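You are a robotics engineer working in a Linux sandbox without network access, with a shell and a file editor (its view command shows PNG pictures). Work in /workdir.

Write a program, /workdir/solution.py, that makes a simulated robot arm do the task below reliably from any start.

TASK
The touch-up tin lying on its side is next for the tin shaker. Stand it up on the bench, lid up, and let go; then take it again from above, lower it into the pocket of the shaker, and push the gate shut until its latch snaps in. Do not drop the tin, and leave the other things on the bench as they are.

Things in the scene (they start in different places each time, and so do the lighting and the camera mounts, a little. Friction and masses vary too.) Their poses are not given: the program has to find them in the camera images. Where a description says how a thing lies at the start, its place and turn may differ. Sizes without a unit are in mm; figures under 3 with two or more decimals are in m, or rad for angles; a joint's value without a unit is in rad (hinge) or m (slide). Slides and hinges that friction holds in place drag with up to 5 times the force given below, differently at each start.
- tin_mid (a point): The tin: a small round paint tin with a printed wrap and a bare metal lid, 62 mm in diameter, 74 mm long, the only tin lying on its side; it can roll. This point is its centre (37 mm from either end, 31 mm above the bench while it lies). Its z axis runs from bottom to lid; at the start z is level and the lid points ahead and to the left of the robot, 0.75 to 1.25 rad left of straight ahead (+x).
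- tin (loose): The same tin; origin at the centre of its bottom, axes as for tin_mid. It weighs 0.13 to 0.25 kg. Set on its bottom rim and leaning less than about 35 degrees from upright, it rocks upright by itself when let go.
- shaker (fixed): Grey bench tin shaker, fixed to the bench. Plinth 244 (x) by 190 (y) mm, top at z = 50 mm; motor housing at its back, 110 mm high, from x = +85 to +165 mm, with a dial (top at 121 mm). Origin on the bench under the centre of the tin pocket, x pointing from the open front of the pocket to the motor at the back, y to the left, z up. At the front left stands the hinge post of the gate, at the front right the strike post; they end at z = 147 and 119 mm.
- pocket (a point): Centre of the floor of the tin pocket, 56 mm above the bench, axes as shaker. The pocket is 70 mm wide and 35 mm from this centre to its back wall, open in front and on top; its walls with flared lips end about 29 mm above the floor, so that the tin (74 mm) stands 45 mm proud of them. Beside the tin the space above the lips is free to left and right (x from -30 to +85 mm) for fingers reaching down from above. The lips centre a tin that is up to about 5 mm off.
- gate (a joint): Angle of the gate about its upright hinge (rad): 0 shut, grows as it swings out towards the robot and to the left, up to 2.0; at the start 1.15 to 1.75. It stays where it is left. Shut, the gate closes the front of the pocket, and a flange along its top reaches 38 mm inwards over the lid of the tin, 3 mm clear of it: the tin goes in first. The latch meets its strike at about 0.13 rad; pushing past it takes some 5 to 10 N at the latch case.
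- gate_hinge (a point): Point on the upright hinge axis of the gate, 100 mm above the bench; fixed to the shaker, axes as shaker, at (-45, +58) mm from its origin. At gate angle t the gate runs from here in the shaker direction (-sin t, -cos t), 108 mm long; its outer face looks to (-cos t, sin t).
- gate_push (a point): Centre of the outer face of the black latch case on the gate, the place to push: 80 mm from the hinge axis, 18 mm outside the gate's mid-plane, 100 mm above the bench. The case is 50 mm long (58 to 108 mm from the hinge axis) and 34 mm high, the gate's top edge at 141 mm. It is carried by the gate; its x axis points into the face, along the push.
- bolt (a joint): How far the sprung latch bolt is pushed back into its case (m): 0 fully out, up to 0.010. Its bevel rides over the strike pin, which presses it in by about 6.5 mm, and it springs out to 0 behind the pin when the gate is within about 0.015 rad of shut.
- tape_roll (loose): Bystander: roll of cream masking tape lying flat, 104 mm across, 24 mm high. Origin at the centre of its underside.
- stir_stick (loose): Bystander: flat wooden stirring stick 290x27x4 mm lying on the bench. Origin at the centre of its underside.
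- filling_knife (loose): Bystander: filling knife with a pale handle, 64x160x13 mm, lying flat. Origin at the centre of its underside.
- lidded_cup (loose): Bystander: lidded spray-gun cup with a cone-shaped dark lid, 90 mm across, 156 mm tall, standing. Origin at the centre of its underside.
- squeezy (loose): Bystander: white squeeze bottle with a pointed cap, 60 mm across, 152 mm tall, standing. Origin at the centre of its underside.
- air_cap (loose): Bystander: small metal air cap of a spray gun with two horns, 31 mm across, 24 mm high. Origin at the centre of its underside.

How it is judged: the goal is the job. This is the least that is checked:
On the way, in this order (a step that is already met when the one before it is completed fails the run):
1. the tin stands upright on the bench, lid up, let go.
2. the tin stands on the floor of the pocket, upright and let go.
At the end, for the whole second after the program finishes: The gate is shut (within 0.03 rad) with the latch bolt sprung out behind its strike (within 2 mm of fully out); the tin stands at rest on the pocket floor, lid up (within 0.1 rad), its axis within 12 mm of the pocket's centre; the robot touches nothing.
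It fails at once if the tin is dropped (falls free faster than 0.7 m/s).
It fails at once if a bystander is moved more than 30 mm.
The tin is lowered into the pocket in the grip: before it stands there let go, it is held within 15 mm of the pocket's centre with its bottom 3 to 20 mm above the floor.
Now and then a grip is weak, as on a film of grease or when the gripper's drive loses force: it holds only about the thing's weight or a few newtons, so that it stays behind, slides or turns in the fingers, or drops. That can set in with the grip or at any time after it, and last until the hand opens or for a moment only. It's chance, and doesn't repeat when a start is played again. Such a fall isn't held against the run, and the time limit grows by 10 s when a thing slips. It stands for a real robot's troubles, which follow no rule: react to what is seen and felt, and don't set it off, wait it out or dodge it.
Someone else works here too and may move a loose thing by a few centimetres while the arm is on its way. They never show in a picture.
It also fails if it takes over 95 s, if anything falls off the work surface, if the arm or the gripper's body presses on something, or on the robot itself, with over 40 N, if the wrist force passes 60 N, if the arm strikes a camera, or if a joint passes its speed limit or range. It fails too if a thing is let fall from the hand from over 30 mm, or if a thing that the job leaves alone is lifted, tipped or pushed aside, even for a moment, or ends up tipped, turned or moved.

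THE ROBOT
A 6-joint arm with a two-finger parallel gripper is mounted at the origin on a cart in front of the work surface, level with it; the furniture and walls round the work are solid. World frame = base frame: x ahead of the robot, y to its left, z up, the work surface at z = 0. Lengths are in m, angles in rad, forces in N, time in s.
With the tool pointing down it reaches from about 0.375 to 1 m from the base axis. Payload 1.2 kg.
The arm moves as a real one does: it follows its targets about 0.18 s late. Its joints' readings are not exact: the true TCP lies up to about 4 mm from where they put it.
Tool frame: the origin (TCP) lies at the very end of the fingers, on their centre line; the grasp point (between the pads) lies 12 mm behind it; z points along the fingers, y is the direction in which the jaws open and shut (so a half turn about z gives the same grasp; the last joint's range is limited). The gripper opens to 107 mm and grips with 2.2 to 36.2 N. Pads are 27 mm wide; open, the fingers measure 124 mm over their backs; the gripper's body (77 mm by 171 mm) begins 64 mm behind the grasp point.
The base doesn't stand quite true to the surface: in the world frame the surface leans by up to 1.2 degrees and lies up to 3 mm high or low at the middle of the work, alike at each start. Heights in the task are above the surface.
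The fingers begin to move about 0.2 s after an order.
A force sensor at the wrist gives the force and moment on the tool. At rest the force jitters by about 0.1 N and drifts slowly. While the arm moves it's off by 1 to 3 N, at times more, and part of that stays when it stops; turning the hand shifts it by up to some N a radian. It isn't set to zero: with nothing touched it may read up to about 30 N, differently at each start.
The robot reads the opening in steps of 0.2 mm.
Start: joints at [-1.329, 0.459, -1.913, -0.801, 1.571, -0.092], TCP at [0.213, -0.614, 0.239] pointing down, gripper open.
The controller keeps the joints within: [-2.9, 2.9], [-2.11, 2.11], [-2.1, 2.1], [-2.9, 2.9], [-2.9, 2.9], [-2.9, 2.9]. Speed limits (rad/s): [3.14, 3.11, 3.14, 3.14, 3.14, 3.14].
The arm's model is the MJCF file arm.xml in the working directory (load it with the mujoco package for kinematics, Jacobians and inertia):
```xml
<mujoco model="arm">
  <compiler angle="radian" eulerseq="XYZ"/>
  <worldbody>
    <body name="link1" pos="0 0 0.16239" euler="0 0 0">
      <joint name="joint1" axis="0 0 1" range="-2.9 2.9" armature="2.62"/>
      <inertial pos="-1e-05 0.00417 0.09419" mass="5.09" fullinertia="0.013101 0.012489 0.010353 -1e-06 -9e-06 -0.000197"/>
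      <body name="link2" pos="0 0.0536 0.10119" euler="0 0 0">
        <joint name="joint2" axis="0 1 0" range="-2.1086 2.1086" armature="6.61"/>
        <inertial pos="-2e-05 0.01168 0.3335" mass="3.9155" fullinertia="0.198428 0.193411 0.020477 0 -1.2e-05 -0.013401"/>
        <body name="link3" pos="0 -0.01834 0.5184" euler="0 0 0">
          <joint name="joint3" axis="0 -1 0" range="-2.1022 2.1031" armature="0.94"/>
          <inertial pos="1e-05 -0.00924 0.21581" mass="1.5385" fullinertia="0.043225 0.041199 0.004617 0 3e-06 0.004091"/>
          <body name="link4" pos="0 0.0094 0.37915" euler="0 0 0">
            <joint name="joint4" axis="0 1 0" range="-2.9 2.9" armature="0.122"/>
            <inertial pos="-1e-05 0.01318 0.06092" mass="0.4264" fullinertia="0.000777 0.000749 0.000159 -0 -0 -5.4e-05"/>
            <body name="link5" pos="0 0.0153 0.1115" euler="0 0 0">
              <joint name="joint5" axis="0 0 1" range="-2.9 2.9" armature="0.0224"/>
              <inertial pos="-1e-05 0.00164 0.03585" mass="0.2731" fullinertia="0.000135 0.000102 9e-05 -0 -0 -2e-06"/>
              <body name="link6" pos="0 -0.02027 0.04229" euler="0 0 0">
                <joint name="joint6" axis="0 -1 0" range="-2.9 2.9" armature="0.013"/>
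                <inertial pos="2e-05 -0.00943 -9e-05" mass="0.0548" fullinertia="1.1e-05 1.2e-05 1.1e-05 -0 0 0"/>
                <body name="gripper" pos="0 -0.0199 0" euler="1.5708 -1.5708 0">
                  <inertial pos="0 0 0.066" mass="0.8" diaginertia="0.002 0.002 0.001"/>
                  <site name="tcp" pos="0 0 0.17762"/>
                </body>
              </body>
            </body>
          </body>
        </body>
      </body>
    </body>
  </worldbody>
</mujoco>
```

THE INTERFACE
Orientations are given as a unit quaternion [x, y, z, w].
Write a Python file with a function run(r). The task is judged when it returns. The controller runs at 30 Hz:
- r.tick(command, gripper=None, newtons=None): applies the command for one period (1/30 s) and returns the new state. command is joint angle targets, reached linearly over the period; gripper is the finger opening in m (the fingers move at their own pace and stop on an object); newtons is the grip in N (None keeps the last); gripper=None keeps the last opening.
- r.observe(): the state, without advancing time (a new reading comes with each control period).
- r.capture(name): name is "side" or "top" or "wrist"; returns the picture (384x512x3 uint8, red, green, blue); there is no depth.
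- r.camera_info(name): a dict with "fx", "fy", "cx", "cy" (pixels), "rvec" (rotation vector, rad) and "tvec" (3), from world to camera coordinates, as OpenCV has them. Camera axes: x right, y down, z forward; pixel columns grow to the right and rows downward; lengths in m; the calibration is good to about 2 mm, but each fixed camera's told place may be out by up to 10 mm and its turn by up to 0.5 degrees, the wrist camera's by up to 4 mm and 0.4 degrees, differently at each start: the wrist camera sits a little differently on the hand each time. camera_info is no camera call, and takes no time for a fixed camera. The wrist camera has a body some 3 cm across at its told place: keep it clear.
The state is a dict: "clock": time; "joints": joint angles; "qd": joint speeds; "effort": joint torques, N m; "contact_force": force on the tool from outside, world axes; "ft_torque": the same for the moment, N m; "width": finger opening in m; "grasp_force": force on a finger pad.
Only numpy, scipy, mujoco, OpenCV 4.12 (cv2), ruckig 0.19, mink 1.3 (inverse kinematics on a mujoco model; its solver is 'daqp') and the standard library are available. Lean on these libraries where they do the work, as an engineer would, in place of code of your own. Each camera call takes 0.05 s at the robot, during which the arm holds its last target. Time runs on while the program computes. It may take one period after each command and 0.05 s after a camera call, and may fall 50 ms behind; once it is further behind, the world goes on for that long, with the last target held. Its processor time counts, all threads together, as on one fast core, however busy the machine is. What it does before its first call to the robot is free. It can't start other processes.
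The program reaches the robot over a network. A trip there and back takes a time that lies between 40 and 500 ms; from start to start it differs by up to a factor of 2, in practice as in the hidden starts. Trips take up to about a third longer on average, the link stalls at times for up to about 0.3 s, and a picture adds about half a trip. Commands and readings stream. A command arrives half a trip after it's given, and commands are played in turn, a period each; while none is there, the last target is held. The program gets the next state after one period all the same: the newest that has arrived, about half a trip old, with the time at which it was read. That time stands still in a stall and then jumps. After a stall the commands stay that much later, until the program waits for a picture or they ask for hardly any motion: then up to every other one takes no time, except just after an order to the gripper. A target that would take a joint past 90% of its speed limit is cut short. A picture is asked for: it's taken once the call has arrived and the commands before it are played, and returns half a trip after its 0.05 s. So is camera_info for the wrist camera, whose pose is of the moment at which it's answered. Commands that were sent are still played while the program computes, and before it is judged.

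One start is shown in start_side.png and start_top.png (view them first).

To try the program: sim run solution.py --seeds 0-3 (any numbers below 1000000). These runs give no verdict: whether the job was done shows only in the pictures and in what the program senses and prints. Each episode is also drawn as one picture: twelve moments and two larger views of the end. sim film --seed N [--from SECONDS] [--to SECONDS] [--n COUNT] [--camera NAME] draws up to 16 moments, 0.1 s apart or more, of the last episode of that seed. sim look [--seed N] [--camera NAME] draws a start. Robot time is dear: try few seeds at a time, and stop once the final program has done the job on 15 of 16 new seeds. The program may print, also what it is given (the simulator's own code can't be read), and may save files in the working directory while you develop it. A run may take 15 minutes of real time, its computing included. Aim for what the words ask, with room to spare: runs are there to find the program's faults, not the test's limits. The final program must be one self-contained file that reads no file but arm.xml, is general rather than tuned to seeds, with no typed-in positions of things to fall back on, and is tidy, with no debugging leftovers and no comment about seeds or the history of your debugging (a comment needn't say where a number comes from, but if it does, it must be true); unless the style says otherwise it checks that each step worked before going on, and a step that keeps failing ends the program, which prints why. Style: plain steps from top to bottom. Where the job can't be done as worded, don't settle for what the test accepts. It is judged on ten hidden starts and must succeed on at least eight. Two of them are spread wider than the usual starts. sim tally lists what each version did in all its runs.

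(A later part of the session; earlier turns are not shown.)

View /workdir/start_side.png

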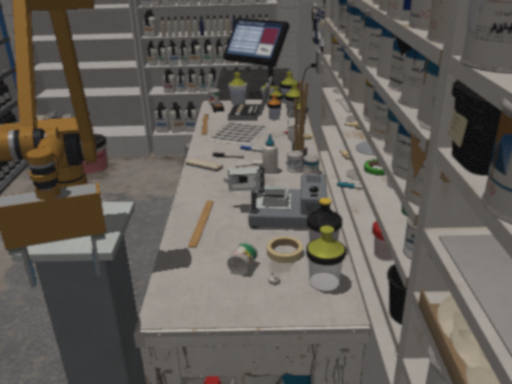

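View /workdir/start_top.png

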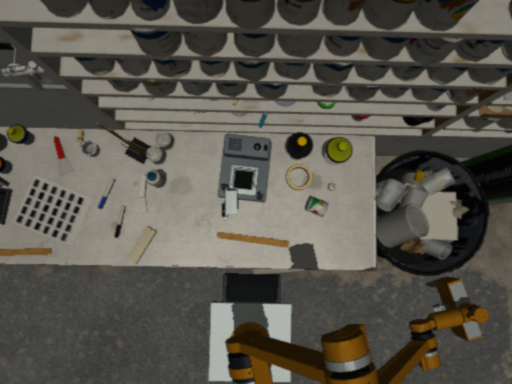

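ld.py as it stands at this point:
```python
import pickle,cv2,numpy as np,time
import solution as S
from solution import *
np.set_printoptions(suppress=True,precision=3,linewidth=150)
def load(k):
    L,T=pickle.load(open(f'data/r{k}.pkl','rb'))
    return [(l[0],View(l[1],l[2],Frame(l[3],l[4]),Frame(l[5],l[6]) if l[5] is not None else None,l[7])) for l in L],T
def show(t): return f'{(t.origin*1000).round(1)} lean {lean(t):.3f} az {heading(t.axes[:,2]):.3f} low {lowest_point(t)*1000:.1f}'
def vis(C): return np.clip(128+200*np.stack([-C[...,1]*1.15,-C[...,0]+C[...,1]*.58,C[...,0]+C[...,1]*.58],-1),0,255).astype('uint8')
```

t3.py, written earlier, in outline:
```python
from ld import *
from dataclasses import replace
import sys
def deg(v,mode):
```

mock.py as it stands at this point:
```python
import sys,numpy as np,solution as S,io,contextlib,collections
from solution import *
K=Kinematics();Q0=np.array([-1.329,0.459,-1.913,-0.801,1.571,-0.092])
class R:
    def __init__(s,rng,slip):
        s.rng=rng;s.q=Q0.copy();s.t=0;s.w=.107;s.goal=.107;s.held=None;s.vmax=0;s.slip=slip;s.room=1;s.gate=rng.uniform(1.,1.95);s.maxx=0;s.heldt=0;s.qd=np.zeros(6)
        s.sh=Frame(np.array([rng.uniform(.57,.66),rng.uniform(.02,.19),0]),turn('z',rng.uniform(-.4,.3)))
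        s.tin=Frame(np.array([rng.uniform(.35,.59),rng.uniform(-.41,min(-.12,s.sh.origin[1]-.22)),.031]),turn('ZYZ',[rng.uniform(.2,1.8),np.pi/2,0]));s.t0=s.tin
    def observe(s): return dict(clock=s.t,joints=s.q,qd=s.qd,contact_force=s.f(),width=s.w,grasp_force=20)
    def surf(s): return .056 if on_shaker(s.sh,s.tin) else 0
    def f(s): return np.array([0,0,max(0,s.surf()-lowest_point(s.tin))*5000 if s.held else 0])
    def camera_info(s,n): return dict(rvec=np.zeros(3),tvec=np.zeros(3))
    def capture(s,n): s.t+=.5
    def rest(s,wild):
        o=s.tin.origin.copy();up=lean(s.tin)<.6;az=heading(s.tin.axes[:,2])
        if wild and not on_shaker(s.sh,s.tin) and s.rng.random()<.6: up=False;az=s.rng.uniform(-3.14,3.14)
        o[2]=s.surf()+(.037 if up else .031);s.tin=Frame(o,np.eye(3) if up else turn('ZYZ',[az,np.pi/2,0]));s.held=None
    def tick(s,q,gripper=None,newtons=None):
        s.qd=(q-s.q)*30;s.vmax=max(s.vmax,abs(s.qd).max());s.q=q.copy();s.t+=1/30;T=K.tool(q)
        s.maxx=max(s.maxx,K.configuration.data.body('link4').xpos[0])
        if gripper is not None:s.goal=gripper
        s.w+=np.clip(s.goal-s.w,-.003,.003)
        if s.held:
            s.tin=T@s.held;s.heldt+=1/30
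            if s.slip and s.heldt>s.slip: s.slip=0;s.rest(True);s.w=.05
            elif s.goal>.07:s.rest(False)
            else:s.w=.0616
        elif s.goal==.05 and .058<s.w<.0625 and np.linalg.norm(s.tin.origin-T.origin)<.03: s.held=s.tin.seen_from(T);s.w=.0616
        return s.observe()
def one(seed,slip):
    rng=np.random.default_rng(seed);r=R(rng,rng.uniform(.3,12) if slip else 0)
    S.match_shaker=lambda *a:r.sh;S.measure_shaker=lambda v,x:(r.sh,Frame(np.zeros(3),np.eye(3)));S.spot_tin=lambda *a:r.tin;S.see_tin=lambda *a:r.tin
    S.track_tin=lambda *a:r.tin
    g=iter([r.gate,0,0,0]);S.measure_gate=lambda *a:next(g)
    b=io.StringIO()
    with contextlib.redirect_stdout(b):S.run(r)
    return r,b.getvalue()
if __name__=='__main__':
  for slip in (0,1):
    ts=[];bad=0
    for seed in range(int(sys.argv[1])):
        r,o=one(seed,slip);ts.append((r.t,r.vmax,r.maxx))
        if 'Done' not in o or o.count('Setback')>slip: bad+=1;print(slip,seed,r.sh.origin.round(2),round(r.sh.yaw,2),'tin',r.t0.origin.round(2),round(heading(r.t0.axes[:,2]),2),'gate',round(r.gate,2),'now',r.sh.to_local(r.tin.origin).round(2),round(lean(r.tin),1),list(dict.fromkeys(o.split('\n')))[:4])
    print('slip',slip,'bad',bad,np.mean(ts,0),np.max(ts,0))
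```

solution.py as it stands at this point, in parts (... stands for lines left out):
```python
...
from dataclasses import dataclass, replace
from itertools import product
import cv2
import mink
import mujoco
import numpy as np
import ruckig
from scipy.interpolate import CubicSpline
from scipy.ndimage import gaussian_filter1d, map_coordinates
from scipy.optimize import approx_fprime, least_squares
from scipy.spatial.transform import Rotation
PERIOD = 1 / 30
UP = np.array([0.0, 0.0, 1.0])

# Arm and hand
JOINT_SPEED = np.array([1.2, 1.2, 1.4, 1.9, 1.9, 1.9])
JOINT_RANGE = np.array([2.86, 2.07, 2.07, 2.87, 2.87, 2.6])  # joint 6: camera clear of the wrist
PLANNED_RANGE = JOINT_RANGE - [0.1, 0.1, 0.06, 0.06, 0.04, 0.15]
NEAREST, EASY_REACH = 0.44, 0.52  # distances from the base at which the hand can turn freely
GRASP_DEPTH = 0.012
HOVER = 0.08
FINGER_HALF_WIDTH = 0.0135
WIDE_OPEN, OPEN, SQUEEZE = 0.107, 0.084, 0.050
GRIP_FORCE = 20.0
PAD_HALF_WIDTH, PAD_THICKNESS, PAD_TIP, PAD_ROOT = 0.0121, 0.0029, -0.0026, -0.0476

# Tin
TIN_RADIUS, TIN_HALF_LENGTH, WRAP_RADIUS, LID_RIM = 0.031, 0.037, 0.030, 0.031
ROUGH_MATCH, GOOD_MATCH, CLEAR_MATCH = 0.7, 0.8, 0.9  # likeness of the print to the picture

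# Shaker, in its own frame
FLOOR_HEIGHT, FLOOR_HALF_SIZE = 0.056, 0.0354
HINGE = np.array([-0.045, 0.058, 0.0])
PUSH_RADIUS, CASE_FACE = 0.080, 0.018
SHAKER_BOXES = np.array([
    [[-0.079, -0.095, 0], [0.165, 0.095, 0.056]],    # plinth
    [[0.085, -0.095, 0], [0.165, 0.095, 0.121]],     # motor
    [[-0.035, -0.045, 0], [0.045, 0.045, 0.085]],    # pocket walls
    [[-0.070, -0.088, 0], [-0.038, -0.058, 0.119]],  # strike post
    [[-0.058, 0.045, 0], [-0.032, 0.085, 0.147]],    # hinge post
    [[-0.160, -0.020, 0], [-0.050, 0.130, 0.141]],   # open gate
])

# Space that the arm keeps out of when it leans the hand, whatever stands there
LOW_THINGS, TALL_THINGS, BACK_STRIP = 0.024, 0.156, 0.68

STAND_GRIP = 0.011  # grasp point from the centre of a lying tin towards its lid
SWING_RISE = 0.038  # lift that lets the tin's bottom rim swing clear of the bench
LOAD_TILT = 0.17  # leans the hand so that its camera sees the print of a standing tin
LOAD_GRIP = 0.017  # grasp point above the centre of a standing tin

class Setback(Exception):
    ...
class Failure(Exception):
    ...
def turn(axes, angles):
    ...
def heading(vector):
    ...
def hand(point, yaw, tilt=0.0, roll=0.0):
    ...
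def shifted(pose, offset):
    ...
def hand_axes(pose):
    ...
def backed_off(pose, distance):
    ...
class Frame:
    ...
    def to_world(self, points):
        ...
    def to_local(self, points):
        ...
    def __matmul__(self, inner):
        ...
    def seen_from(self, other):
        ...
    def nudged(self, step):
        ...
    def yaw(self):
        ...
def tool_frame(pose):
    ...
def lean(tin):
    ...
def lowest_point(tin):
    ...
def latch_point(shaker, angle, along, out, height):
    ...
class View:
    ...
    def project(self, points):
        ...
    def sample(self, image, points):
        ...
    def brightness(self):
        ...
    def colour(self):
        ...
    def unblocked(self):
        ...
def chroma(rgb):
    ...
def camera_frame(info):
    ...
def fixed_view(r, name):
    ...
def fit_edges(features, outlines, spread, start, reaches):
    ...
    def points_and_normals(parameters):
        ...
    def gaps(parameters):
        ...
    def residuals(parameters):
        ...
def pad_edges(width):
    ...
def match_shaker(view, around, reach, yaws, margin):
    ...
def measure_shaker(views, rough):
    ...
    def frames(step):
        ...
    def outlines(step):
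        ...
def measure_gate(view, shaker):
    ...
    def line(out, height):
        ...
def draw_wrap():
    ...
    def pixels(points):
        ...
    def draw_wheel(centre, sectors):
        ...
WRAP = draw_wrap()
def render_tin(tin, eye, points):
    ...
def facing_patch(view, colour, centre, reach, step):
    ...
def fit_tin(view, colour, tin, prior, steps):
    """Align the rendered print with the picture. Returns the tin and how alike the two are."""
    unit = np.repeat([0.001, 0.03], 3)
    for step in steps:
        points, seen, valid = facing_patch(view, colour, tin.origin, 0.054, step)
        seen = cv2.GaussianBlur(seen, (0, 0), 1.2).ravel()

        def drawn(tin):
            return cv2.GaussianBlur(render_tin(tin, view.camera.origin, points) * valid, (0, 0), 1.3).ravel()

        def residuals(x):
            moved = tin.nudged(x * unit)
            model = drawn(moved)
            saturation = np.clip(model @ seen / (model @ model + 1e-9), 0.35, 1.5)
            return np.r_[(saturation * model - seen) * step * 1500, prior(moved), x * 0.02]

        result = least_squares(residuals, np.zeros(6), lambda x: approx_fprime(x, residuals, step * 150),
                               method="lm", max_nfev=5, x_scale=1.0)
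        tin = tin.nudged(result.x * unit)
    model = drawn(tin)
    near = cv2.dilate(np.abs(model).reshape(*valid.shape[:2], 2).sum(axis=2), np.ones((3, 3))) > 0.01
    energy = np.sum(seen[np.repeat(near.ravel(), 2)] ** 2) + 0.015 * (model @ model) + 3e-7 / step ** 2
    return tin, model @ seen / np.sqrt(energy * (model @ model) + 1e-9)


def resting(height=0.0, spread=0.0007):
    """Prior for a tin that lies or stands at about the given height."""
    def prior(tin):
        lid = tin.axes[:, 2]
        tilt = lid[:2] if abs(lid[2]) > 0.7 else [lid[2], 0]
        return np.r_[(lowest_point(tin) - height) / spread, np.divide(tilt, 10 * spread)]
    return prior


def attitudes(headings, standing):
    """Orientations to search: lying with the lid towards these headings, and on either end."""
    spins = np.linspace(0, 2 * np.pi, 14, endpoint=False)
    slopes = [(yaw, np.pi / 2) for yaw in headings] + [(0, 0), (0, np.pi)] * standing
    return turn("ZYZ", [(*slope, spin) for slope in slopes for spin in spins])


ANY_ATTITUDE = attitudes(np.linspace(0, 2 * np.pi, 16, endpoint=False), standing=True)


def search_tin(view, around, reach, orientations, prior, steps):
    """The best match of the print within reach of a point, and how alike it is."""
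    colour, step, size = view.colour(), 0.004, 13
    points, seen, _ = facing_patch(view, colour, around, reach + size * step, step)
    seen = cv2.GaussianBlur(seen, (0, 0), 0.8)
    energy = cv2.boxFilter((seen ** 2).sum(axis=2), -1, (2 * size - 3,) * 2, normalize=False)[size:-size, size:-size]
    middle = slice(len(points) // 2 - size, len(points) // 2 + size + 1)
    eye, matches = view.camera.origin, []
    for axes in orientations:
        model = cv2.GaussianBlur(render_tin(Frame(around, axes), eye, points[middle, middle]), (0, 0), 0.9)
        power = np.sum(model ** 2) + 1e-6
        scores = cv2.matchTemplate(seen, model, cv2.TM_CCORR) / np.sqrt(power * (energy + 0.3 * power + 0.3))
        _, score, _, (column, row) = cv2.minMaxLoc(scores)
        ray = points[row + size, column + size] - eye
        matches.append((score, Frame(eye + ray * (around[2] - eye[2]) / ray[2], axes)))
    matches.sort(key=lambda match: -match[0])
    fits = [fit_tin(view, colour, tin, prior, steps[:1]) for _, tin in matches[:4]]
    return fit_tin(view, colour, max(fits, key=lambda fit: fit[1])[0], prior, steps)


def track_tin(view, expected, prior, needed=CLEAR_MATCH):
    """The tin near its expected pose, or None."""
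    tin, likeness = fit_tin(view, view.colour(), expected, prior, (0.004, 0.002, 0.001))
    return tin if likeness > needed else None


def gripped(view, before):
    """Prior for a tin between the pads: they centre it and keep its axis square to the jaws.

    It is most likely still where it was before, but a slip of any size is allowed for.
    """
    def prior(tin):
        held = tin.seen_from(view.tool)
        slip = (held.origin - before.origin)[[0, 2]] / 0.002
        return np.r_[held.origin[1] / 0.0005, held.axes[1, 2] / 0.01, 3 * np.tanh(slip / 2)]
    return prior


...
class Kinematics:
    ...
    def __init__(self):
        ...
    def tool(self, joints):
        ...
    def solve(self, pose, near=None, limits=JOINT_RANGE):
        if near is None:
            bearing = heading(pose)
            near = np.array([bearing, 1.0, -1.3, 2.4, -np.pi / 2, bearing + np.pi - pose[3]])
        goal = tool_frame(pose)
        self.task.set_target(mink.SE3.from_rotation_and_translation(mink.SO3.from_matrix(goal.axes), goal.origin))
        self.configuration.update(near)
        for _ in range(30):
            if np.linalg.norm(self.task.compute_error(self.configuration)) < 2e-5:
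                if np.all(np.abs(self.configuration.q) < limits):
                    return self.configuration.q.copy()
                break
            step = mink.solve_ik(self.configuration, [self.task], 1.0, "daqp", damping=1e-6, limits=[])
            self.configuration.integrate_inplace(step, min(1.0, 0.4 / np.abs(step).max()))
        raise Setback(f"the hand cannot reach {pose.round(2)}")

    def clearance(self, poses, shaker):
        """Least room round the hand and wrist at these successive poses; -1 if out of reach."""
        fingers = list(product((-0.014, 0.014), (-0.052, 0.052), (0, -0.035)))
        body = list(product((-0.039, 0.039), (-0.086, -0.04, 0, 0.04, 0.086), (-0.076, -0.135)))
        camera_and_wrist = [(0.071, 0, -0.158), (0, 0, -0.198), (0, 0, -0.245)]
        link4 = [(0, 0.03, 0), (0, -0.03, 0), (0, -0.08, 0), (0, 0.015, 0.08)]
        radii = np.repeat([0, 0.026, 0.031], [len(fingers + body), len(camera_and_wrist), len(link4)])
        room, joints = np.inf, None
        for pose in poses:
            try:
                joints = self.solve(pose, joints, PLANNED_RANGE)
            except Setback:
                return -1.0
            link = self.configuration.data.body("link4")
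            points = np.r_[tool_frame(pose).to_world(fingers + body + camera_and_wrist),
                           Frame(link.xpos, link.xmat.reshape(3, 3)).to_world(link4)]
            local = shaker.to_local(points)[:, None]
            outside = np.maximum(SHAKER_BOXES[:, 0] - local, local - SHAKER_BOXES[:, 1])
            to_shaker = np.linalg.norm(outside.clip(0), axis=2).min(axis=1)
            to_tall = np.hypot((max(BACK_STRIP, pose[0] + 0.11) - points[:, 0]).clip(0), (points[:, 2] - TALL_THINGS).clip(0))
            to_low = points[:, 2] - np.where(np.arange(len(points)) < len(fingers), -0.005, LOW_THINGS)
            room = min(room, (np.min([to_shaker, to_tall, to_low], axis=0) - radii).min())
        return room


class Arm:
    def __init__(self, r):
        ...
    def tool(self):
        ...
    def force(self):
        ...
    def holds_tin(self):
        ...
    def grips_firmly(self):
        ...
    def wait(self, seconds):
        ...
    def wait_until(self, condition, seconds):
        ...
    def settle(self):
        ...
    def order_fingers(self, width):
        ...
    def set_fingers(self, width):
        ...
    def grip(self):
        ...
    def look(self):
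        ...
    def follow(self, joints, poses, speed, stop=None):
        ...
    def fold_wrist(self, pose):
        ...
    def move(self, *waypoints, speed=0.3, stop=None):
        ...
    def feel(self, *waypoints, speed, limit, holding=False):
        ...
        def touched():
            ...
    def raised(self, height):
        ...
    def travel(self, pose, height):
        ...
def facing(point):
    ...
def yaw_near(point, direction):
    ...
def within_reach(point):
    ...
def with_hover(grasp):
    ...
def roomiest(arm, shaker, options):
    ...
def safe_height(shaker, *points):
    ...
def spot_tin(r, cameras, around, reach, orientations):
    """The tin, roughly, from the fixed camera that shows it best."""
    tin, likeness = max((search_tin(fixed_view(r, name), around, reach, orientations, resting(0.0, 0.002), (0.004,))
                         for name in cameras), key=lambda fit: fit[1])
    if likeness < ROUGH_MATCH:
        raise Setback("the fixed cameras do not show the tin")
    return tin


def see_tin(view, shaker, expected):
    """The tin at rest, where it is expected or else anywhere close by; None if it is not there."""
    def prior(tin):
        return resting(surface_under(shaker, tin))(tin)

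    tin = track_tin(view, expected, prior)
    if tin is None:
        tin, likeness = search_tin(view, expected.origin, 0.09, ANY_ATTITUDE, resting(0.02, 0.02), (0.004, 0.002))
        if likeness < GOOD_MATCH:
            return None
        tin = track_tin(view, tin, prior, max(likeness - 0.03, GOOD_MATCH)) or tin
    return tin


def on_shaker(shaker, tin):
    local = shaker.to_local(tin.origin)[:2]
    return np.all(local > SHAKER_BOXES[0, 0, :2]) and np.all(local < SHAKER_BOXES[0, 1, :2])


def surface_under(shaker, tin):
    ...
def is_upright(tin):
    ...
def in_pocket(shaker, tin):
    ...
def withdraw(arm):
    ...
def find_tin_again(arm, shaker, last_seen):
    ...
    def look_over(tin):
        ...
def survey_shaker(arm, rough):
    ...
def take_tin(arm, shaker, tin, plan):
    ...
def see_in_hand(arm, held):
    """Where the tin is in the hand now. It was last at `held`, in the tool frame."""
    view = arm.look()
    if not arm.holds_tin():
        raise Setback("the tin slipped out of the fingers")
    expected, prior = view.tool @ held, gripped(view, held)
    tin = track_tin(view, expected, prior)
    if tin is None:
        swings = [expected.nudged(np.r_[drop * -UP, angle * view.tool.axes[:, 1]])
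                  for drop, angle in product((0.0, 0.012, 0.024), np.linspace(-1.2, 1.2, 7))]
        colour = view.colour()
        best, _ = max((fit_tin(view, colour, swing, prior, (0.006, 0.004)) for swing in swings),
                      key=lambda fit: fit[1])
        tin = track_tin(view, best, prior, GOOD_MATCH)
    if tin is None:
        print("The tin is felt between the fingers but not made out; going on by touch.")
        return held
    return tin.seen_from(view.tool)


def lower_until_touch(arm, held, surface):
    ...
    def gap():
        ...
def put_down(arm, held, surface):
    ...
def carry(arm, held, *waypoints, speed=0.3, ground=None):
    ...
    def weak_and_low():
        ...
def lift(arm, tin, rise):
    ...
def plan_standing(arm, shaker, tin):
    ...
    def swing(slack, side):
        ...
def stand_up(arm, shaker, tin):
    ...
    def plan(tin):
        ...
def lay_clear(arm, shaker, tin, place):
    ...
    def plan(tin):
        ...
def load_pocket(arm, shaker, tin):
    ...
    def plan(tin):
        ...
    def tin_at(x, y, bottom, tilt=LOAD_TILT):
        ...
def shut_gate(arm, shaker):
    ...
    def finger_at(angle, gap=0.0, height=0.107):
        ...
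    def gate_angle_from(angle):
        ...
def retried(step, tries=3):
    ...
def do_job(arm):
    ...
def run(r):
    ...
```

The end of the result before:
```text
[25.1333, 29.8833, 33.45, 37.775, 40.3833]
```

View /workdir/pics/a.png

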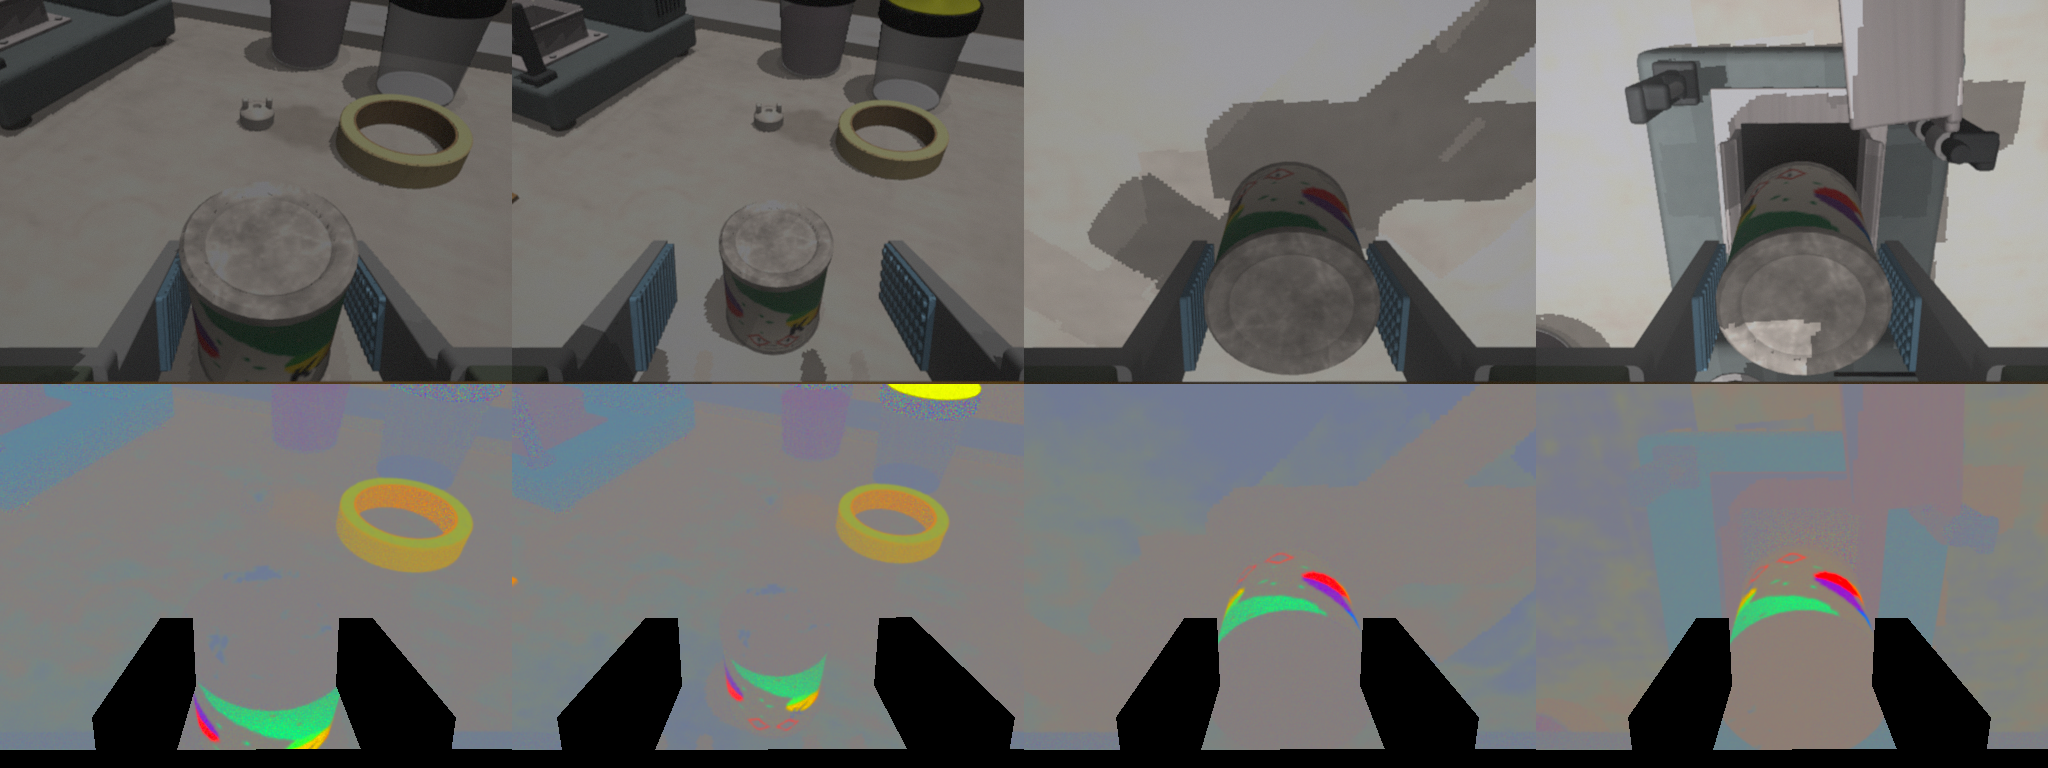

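```bash
cd /workdir; python - <<'E'
s=open('solution.py').read()
def rep(a,b):
    global s
    assert s.count(a)==1,(a,s.count(a));s=s.replace(a,b)
rep('''        seen = cv2.GaussianBlur(seen, (0, 0), 1.2).ravel()
''','''        grey = (np.linalg.norm(points - tin.origin, axis=2) < TIN_RADIUS) & (np.linalg.norm(seen, axis=2) < 0.08)
        if np.count_nonzero(grey & (valid[..., 0] > 0.9)) > 20:  # take out the light's colour on the tin
            seen = seen - np.median(seen[grey & (valid[..., 0] > 0.9)], axis=0) * valid
        seen = cv2.GaussianBlur(seen, (0, 0), 1.2).ravel()
''')
a=s.index("def track_tin");b=s.index("def gripped")
s=s[:a]+'''def track_tin(view, expected, prior):
    return fit_tin(view, view.colour(), expected, prior, (0.004, 0.002, 0.001))


def likeliest(fits):
    return max(fits, key=lambda fit: fit[1])


'''+s[b:]
rep("max(fits, key=lambda fit: fit[1])[0], prior, steps)","likeliest(fits)[0], prior, steps)")
a=s.index("    tin, likeness = max((search_tin(fixed");b=s.index("    if likeness < ROUGH_MATCH")
s=s[:a]+'''    tin, likeness = likeliest(search_tin(fixed_view(r, name), around, reach, orientations,
                                         resting(0.0, 0.002), (0.004,)) for name in cameras)
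'''+s[b:]
a=s.index("    tin = track_tin(view, expected, prior)\n    if tin is None:\n        tin, likeness = search");b=s.index("def on_shaker")
s=s[:a]+'''    tin, likeness = track_tin(view, expected, prior)
    if likeness < CLEAR_MATCH:
        found, found_likeness = search_tin(view, expected.origin, 0.09, ANY_ATTITUDE, resting(0.02, 0.02),
                                           (0.004, 0.002, 0.001))
        # A tin that does not rest squarely on a known surface has to be a clearly better match.
        tin, likeness = likeliest([(tin, likeness), track_tin(view, found, prior), (found, found_likeness - 0.04)])
    return tin if likeness > GOOD_MATCH else None


'''+s[b:]
a=s.index("    tin = track_tin(view, expected, prior)\n    if tin is None:\n        swings");b=s.index("        print(\"The tin is felt")
s=s[:a]+'''    tin, likeness = track_tin(view, expected, prior)
    if likeness < CLEAR_MATCH:
        slips = [expected.nudged(np.r_[drop * -UP, angle * view.tool.axes[:, 1]])
                 for drop, angle in product((0.0, 0.012, 0.024), np.linspace(-1.2, 1.2, 7))]
        colour = view.colour()
        found, _ = likeliest(fit_tin(view, colour, slip, prior, (0.006, 0.004)) for slip in slips)
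        tin, likeness = likeliest([(tin, likeness), track_tin(view, found, prior)])
    if likeness < GOOD_MATCH:
'''+s[b:]
rep("0.7, 0.8, 0.9  #","0.7, 0.78, 0.91  #")
rep("LOW_THINGS, TALL_THINGS, BACK_STRIP = 0.024, 0.156, 0.68","LOW_THINGS, TALL_THINGS = 0.024, 0.156  # heights, anywhere and on the back strip of the bench\nBACK_STRIP, SHELVES = 0.68, 0.85  # x at which they begin")
rep("(max(BACK_STRIP, pose[0] + 0.11) - points[:, 0])","(back_strip - points[:, 0])")
rep("            to_tall = np.hypot(","            back_strip = np.clip(pose[0] + 0.11, BACK_STRIP, BACK_STRIP + 0.05)  # less if the tin itself is far back\n            to_tall = np.hypot(")
rep("np.min([to_shaker, to_tall, to_low], axis=0)","np.min([to_shaker, to_tall, to_low, SHELVES - points[:, 0]], axis=0)")
rep('''                if np.all(np.abs(self.configuration.q) < limits):
''','''                clear_of_shelves = self.configuration.data.body("link4").xpos[0] < SHELVES - LINK_RADIUS
                if clear_of_shelves and np.all(np.abs(self.configuration.q) < limits):
''')
rep("[0, 0.026, 0.031]","[0, 0.026, LINK_RADIUS]")
rep("HOVER = 0.08\n","LINK_RADIUS = 0.031\nHOVER = 0.08\n")
open('solution.py','w').write(s)
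E
sed -i 's/S.track_tin=lambda \*a:r.tin/S.track_tin=lambda *a:(r.tin,1)/' mock.py
export OMP_NUM_THREADS=1; (python t3.py 15 9 & python t3.py 10 17 & python t3.py 0 2 & python mock.py 250 | cut -c1-250 >m.txt; wait) | sort -s -k1,1; cat m.txt
```

```text
0 none top 0.96 0.97/1.57 0.97/0.00 0.95/0.00 0.97/0.00 [1.518 0.003] [0. 0. 0. 0. 0. 0.]
0 dark top 0.96 0.97/1.57 0.97/0.00 0.95/0.00 0.96/0.00 [1.512 0.003] [0.4 0.1 0.2 0.5 0.3 0.4]
0 haze top 0.95 0.95/1.57 0.94/0.00 0.89/0.00 0.93/0.00 [1.518 0.003] [0.1 1.9 0.9 0.2 0.2 0.2]
0 tint top 0.96 0.97/1.57 0.97/0.00 0.96/0.00 0.96/0.00 [1.521 0.003] [0.1 1.3 0.8 0.2 0.1 0.1]
0 blue top 0.95 0.97/1.57 0.97/0.00 0.95/0.00 0.97/0.00 [1.515 0.003] [0.  1.4 0.5 0.4 0.1 0.1]
0 bright top 0.96 0.97/1.57 0.97/0.00 0.96/0.00 0.96/0.00 [1.521 0.003] [0.3 2.  0.3 0.2 0.2 0.3]
10 none top 0.95 0.82/1.57 0.96/1.57 0.92/0.00 0.84/0.00 0.94/0.00 [1.563 0.003] [0. 0. 0. 0. 0. 0. 0.]
10 dark top 0.95 0.82/1.57 0.96/1.57 0.92/0.00 0.81/0.00 0.94/0.00 [1.563 0.003] [0.2 1.  0.7 0.2 0.3 0.2 0.3]
10 haze top 0.93 0.79/1.57 0.81/1.57 0.83/0.00 NONE 0.88/0.00 [1.563 0.003] [  0.1   0.5   1.4  22.7   0.5 497.3   0.3]
10 tint top 0.95 0.81/1.57 0.96/1.57 0.92/0.00 0.85/0.00 0.94/0.00 [1.563 0.003] [0.  1.6 2.5 0.9 0.1 0.2 0.1]
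10 blue top 0.95 0.79/1.57 0.96/1.57 0.92/0.00 0.81/0.00 0.94/0.00 [1.563 0.003] [0.1 0.8 3.3 0.4 0.1 0.3 0.2]
10 bright top 0.95 0.81/1.57 0.96/1.57 0.92/0.00 0.84/0.00 0.94/0.00 [1.563 0.003] [0.1 1.4 2.2 0.5 0.1 0.2 0. ]
15 none top 0.95 0.96/1.57 0.96/1.57 0.84/1.57 0.92/0.00 0.93/0.00 0.93/0.00 [ 1.413 -0.003] [0. 0. 0. 0. 0. 0. 0. 0.]
15 dark top 0.95 0.96/1.57 0.96/1.57 0.82/1.57 0.92/0.00 0.92/0.00 0.92/0.00 [1.413 0.   ] [0.1 0.6 0.2 0.5 2.2 0.1 0.4 0.1]
15 haze top 0.94 0.81/1.57 0.93/1.57 0.81/1.57 0.85/0.00 0.83/0.00 0.59/0.06 [ 1.413 -0.003] [ 0.1  1.1 22.3  0.5  1.9  0.   0.3 27.8]
15 tint top 0.95 0.96/1.57 0.96/1.57 0.83/1.57 0.93/0.00 0.93/0.00 0.94/0.00 [1.413 0.   ] [0.1 0.5 0.1 0.4 0.7 0.1 0.1 0.3]
15 blue top 0.95 0.96/1.57 0.96/1.57 0.83/1.57 0.92/0.00 0.92/0.00 0.93/0.00 [1.413 0.   ] [0.  0.2 0.2 0.2 0.9 0.1 0.3 0.1]
15 bright top 0.94 0.97/1.57 0.96/1.57 0.83/1.57 0.92/0.00 0.93/0.00 0.94/0.00 [ 1.413 -0.003] [0.1 1.  0.7 0.6 1.5 0.1 0.1 0.2]
17 none top 0.95 0.95/1.57 0.96/1.57 0.96/1.57 0.96/1.57 0.97/1.57 0.91/0.00 0.95/0.00 0.96/0.00 [1.2   0.003] [0. 0. 0. 0. 0. 0. 0. 0. 0. 0.]
17 dark top 0.96 0.95/1.57 0.96/1.57 0.96/1.57 0.95/1.57 0.97/1.57 0.90/0.00 0.94/0.00 0.95/0.00 [1.2   0.003] [0.3 1.5 0.1 0.1 0.4 1.  1.4 0.2 0.3 0.4]
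17 haze top 0.95 0.92/1.57 0.93/1.57 0.94/1.57 0.93/1.57 0.83/1.57 0.67/0.00 0.87/0.00 0.90/0.00 [1.2   0.003] [ 0.1  0.9  0.3  0.4  0.4  1.4 10.5  1.1  0.2  0.1]
17 tint top 0.95 0.96/1.57 0.96/1.57 0.96/1.57 0.95/1.57 0.97/1.57 0.92/0.00 0.95/0.00 0.96/0.00 [1.2   0.003] [0.  1.1 1.1 0.2 0.5 1.5 0.3 0.1 0.1 0.1]
17 blue top 0.96 0.95/1.57 0.96/1.57 0.96/1.57 0.95/1.57 0.97/1.57 0.90/0.00 0.94/0.00 0.96/0.00 [1.2   0.003] [0.2 1.  0.1 0.7 0.1 2.  0.7 0.1 0.1 0.1]
17 bright top 0.95 0.96/1.57 0.97/1.57 0.96/1.57 0.96/1.57 0.97/1.57 0.91/0.00 0.95/0.00 0.96/0.00 [1.197 0.   ] [0.4 0.7 0.4 0.8 0.1 0.3 1.1 0.3 0.3 0.5]
2 none top 0.96 0.98/1.57 0.98/0.00 0.97/0.00 0.98/0.00 [1.449 0.003] [0. 0. 0. 0. 0. 0.]
2 dark top 0.95 0.98/1.57 0.98/0.00 0.97/0.00 0.98/0.00 [1.449 0.003] [0.1 1.1 0.2 0.1 0.2 0.1]
2 haze top 0.94 0.97/1.57 0.95/0.00 0.93/0.00 0.96/0.00 [1.449 0.003] [0.1 0.9 0.2 0.2 0.1 0.2]
2 tint top 0.96 0.98/1.57 0.98/0.00 0.97/0.00 0.98/0.00 [1.449 0.003] [0.1 0.3 0.1 0.3 0.1 0.1]
2 blue top 0.96 0.98/1.57 0.98/0.00 0.97/0.00 0.98/0.00 [1.449 0.003] [0.1 0.4 0.1 0.3 0.2 0.2]
2 bright top 0.96 0.98/1.57 0.98/0.01 0.97/0.00 0.98/0.00 [1.449 0.003] [0.  0.8 0.1 0.1 0.  0. ]
9 none top 0.95 0.97/1.57 0.94/0.00 0.95/0.00 0.97/0.00 [1.5 0. ] [0. 0. 0. 0. 0. 0.]
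9 dark top 0.95 0.97/1.57 0.93/0.00 0.94/0.00 0.96/0.00 [1.497 0.003] [0.1 0.4 0.4 0.2 0.2 0.3]
9 haze top 0.95 0.95/1.57 0.88/0.00 0.86/0.00 0.92/0.00 [1.5 0. ] [0.1 0.6 0.  0.2 0.2 0.4]
9 tint top 0.96 0.97/1.57 0.94/0.00 0.95/0.00 0.97/0.00 [1.5 0. ] [0.1 0.7 0.3 0.3 0.1 0.2]
9 blue top 0.95 0.97/1.57 0.93/0.00 0.94/0.00 0.97/0.00 [1.497 0.003] [0.  0.2 0.4 0.2 0.1 0.1]
9 bright top 0.94 0.97/1.57 0.94/0.00 0.95/0.00 0.97/0.00 [1.497 0.003] [0.1 1.  0.6 0.1 0.2 0. ]
slip 0 bad 0 [45.094       1.90108554  0.75053741] [56.43333333  1.92563913  0.81676833]
1 16 [0.58 0.08 0.  ] 0.04 tin [ 0.36 -0.17  0.03] 1.57 gate 1.41 now [ 0.01 -0.1   0.03] 1.6 ['Setback: the tin slipped out of the fingers.', 'Stopped: the tin lies where the hand cannot get at it.', '']
1 69 [0.65 0.14 0.  ] -0.07 tin [ 0.55 -0.25  0.03] 0.9 gate 1.5 now [ 0.01 -0.12  0.03] 1.6 ['Setback: the tin slipped out of the fingers.', 'Stopped: the tin lies where the hand cannot get at it.', '']
1 138 [0.62 0.18 0.  ] 0.2 tin [ 0.49 -0.22  0.03] 0.47 gate 1.75 now [ 0.01 -0.12  0.03] 1.6 ['Setback: the tin slipped out of the fingers.', 'Stopped: the tin lies where the hand cannot get at it.', '']
1 212 [0.61 0.15 0.  ] -0.28 tin [ 0.38 -0.12  0.03] 1.22 gate 1.28 now [ 0.01 -0.1   0.03] 1.6 ['Setback: the tin slipped out of the fingers.', 'Stopped: the tin lies where the hand cannot get at it.', '']
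slip 1 bad 4 [56.00253333  1.90345417  0.74979783] [80.13333333  1.9541093   0.80564699]
```

```bash
cd /workdir; cat > t2.py <<'E'
from ld import *
f=S.fit_tin
def g(view,colour,tin,prior,steps):
    o=f(view,colour,tin,prior,steps);print('   ',show(tin),'->',show(o[0]),'%.2f'%o[1]);return o
S.fit_tin=g
sh=Frame(np.array([.63,.08,.001]),np.eye(3));ims=[]
for k,i in ((10,4),(15,7),(10,8)):
    V,T=load(k);v=V[i][1];c=v.tool.origin+v.tool.axes[:,2]*.06;c[2]=.034;print(k,V[i][0],c)
    t=see_tin(v,sh,Frame(c,np.eye(3)))
    p,seen,valid=facing_patch(v,v.colour(),t.origin,.054,.0004)
    ims.append(np.hstack([v.sample(v.image,p)[...,::-1],vis(seen),vis(render_tin(t,v.camera.origin,p))]))
cv2.imwrite('pics/a.png',np.vstack(ims))
E
python t2.py
```

View /workdir/pics/a.png

```text
10 8.6667 [ 0.463 -0.262  0.034]
    [ 463.4 -261.6   34. ] lean 0.000 az 0.000 low -3.0 -> [ 468.1 -257.3   38. ] lean 0.001 az 1.304 low 1.0 -0.02
    [ 442.7 -300.7   34. ] lean 1.571 az 1.178 low 3.0 -> [ 442.7 -297.    34. ] lean 1.569 az 1.150 low 3.0 0.89
    [ 465.7 -265.    34. ] lean 1.571 az -2.749 low 3.0 -> [ 465.3 -264.9   34.3] lean 1.581 az -2.740 low 2.9 0.84
    [ 458.8 -254.9   34. ] lean 1.571 az -2.356 low 3.0 -> [ 459.  -254.8   36.8] lean 1.594 az -2.469 low 5.0 0.83
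    [ 463.4 -261.6   34. ] lean 1.571 az -2.749 low 3.0 -> [ 464.8 -261.8   34.6] lean 1.566 az -2.752 low 3.4 0.84
    [ 442.7 -297.    34. ] lean 1.569 az 1.150 low 3.0 -> [ 442.1 -297.9   34.9] lean 1.625 az 1.181 low 2.0 0.82
    [ 442.1 -297.9   34.9] lean 1.625 az 1.181 low 2.0 -> [ 442.2 -297.8   32.2] lean 1.571 az 1.242 low 1.1 0.81
15 19.25 [ 0.421 -0.286  0.034]
    [ 421.4 -285.9   34. ] lean 0.000 az 0.000 low -3.0 -> [ 404.4 -293.5   38.8] lean 0.004 az -2.413 low 1.6 0.72
    [ 447.2 -277.3   34. ] lean 1.571 az -2.749 low 3.0 -> [ 448.1 -277.2   33. ] lean 1.623 az -2.745 low 0.1 0.86
    [ 425.3 -313.4   34. ] lean 1.571 az 0.785 low 3.0 -> [ 425.1 -312.    33.7] lean 1.600 az 0.842 low 1.6 0.89
    [ 449.2 -280.4   34. ] lean 1.571 az -2.749 low 3.0 -> [ 449.2 -279.1   32.7] lean 1.583 az -2.785 low 1.3 0.88
    [ 449.4 -289.6   34. ] lean 1.571 az 3.142 low 3.0 -> [ 452.4 -288.8   33.5] lean 1.597 az -3.062 low 1.5 0.86
    [ 425.1 -312.    33.7] lean 1.600 az 0.842 low 1.6 -> [ 425.1 -308.8   33.3] lean 1.591 az 0.938 low 1.5 0.84
    [ 425.1 -308.8   33.3] lean 1.591 az 0.938 low 1.5 -> [ 426.2 -308.6   32.4] lean 1.569 az 0.994 low 1.3 0.83
10 21.2583 [ 0.393 -0.299  0.034]
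    [ 392.6 -299.    34. ] lean 0.000 az 0.000 low -3.0 -> [ 395.2 -299.4   38. ] lean 0.001 az -2.658 low 1.0 0.85
    [ 397.  -298.3   34. ] lean 0.000 az 0.000 low -3.0 -> [ 397.5 -297.9   37.3] lean 0.050 az -2.035 low -1.2 0.76
    [ 397.  -298.3   34. ] lean 0.000 az 0.000 low -3.0 -> [ 396.8 -297.7   39.2] lean 0.080 az -2.948 low -0.1 0.80
    [ 415.8 -299.6   34. ] lean 3.142 az 0.000 low -3.0 -> [ 415.7 -299.7   34.9] lean 3.129 az -0.292 low -2.5 0.65
    [ 415.8 -299.6   34. ] lean 3.142 az -0.000 low -3.0 -> [ 409.2 -304.3   50. ] lean 3.107 az 0.477 low 12.0 0.67
    [ 396.8 -297.7   39.2] lean 0.080 az -2.948 low -0.1 -> [ 394.8 -298.9   43. ] lean 0.062 az -2.494 low 4.1 0.85
    [ 394.8 -298.9   43. ] lean 0.062 az -2.494 low 4.1 -> [ 395.7 -299.1   37.9] lean 0.001 az -2.263 low 0.9 0.84
```

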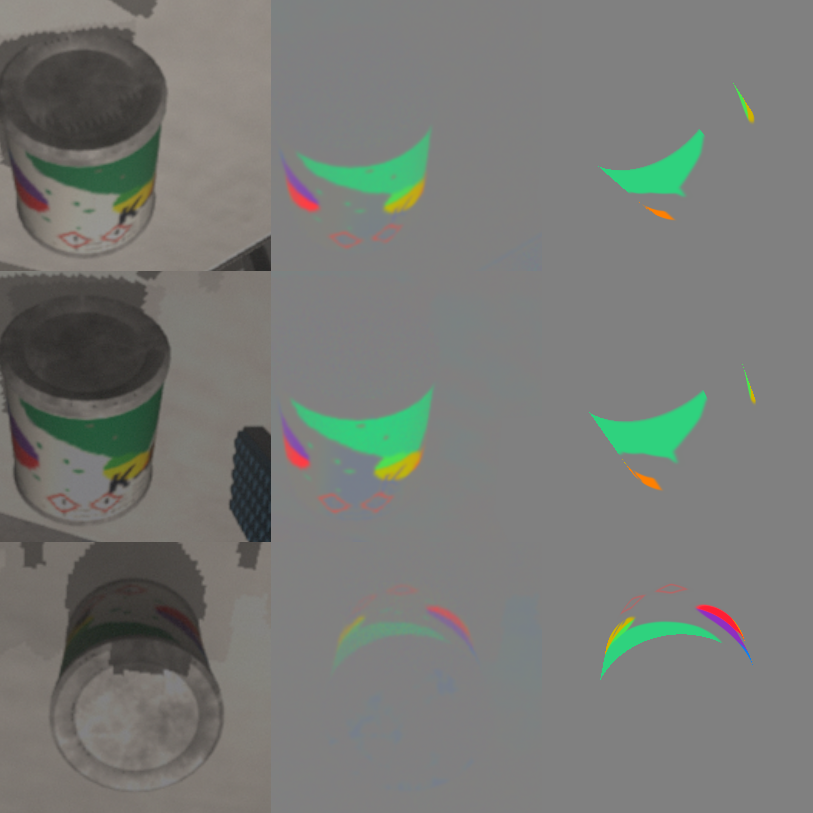

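```bash
cd /workdir; cat > t6.py <<'E'
import sys;ks=list(map(int,sys.argv[1:]));sys.argv=sys.argv[:1]
from t3 import *
lk=S.likeliest;top=[0]
def l2(f):
    o=lk(f);top[0]=o[1];return o
S.likeliest=l2
n=bad=0;L=[];ts=[]
for k in ks:
    V=[v for t,v in load(k)[0]];sh,m=measure_shaker(V[2:4],match_shaker(V[0],np.array([.55,0,.031]),.35,np.arange(-.7,.71,.05),.07))
    for i,v in enumerate(V[4:],4):
        if v.tool is None or not .07<v.width<.1: continue
        d=v.tool.axes[:,2];z=.093 if v.tool.origin[1]>0 else .034;c=v.tool.origin+d*(z-v.tool.origin[2])/d[2];R=[]
        for mode in ('none','none','dark','haze'):
            like[0]=0;top[0]=None;t0=time.process_time()
            t=see_tin(deg(v,mode),sh,Frame(c+np.r_[rng.uniform(-.025,.025,2),0],turn('ZYZ',[rng.uniform(0,2),np.pi/2*(rng.random()<.5),rng.uniform(0,6.3)])));ts.append(time.process_time()-t0)
            R.append((t,top[0] or like[0],mode))
        ref=max(R,key=lambda x:x[1])
        for t,l,mode in R:
            n+=1
            if t is None or np.linalg.norm(t.origin-ref[0].origin)>.005: bad+=1;print(k,i,mode,'%.2f'%l,t and show(t),'| ref %.2f'%ref[1],ref[0] and show(ref[0]))
            else: L.append(l)
print(ks,n,'bad',bad,np.percentile(L,[0,5,50]),np.mean(ts))
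E
python - <<'E'
s=open('solution.py').read()
def rep(a,b):
    global s
    assert s.count(a)==1,(a,s.count(a));s=s.replace(a,b)
a=s.index("    model = drawn(tin)\n    near");b=s.index("def resting")
s=s[:a]+'''
    # Strong colours off the print count against it, except the yellows of tape and wood.
    model, seen = drawn(tin), seen.reshape(*valid.shape[:2], 2)
    on_print = cv2.dilate(np.abs(model).reshape(seen.shape).sum(axis=2), np.ones((3, 3))) > 0.01
    stray = (np.linalg.norm(seen, axis=2) > 0.1) & (seen[..., 1] < np.abs(seen[..., 0]))
    energy = np.sum(seen[on_print | stray] ** 2) + 0.005 * (model @ model) + 2e-7 / step ** 2
    return tin, model @ seen.ravel() / np.sqrt(energy * (model @ model) + 1e-9)


'''+s[b:]
rep("1e-9), 0.35, 1.5)","1e-9), 0.25, 1.5)")
rep("2 * np.pi, 14, endpoint","2 * np.pi, 20, endpoint")
rep("2 * np.pi, 16, endpoint","2 * np.pi, 20, endpoint")
rep("matches[:4]","matches[:10]")
open('solution.py','w').write(s)
E
export OMP_NUM_THREADS=1; python t6.py 0 1 2 3 6 & python t6.py 7 8 9 10 & python t6.py 11 12 13 14 & python t6.py 15 16 17; wait
```

```text
7 7 none 0.65 None | ref 0.98 [ 574.5 -398.5   38.2] lean 0.003 az -2.205 low 1.1
7 7 dark 0.66 None | ref 0.98 [ 574.5 -398.5   38.2] lean 0.003 az -2.205 low 1.1
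9 4 haze 0.74 None | ref 0.97 [ 442.9 -308.7   32.5] lean 1.570 az 1.247 low 1.4
10 4 none 0.75 None | ref 0.97 [ 426.3 -284.4   32.7] lean 1.567 az 0.775 low 1.5
10 4 dark 0.77 None | ref 0.97 [ 426.3 -284.4   32.7] lean 1.567 az 0.775 low 1.5
10 4 haze 0.78 None | ref 0.97 [ 426.3 -284.4   32.7] lean 1.567 az 0.775 low 1.5
10 5 none 0.79 [ 441.4 -298.7   32.3] lean 1.570 az 1.163 low 1.2 | ref 0.97 [ 426.3 -284.7   33. ] lean 1.565 az 0.781 low 1.8
10 5 dark 0.79 [ 439.1 -297.    32.3] lean 1.570 az 1.113 low 1.3 | ref 0.97 [ 426.3 -284.7   33. ] lean 1.565 az 0.781 low 1.8
[7, 8, 9, 10] 76 bad 8 [0.832 0.909 0.973] 0.5560977838289475
15 4 none 0.79 [ 415.7 -319.2   32.4] lean 1.569 az 1.134 low 1.3 | ref 0.97 [ 400.3 -305.8   32.4] lean 1.568 az 0.713 low 1.3
15 4 haze 0.78 [ 438.1 -288.8   32.3] lean 1.570 az -2.794 low 1.3 | ref 0.97 [ 400.3 -305.8   32.4] lean 1.568 az 0.713 low 1.3
16 4 none 0.80 [ 536.7 -297.2   33.2] lean 1.568 az 1.764 low 2.1 | ref 0.98 [ 519.5 -296.9   32.8] lean 1.568 az 1.408 low 1.7
16 4 none 0.75 None | ref 0.98 [ 519.5 -296.9   32.8] lean 1.568 az 1.408 low 1.7
16 8 none 0.67 None | ref 0.97 [ 521.  -286.    38.6] lean 0.001 az -2.227 low 1.6
17 5 haze 0.72 None | ref 0.98 [ 515.9 -260.1   32. ] lean 1.570 az 1.195 low 0.9
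[15, 16, 17] 84 bad 6 [0.911 0.934 0.968] 0.5496198070476191
0 4 dark 0.74 None | ref 0.98 [ 383.8 -218.4   33.5] lean 1.568 az 1.099 low 2.4
0 4 haze 0.74 None | ref 0.98 [ 383.8 -218.4   33.5] lean 1.568 az 1.099 low 2.4
1 7 none 0.65 None | ref 0.98 [ 502.3 -376.2   37.5] lean 0.003 az -2.023 low 0.4
3 4 haze 0.83 [ 445.  -269.6   32.3] lean 1.570 az 1.103 low 1.3 | ref 0.99 [ 429.2 -255.3   32.6] lean 1.568 az 0.686 low 1.5
3 8 haze 0.64 None | ref 0.98 [ 442.3 -244.8   37.9] lean 0.002 az -2.509 low 0.8
[0, 1, 2, 3, 6] 84 bad 5 [0.948 0.957 0.979] 0.5751719063452378
11 4 haze 0.69 None | ref 0.99 [ 513.5 -192.9   31.4] lean 1.568 az 1.022 low 0.3
12 6 haze 0.80 [ 519.8 -292.9   33.1] lean 1.570 az 1.454 low 2.1 | ref 0.98 [ 500.4 -285.    33.4] lean 1.567 az 1.040 low 2.2
13 4 haze 0.78 None | ref 0.98 [ 459.2 -273.7   32.7] lean 1.566 az 1.063 low 1.5
14 7 haze 0.59 None | ref 0.96 [ 534.9 -315.3   38.1] lean 0.002 az -2.098 low 1.0
14 8 haze 0.71 None | ref 0.94 [ 537.1 -314.5   38.2] lean 0.000 az -1.924 low 1.2
14 10 none 0.31 None | ref 0.42 None
14 10 none 0.41 None | ref 0.42 None
14 10 dark 0.31 None | ref 0.42 None
14 10 haze 0.42 None | ref 0.42 None
[11, 12, 13, 14] 88 bad 9 [0.932 0.957 0.981] 0.5717974323068181
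```

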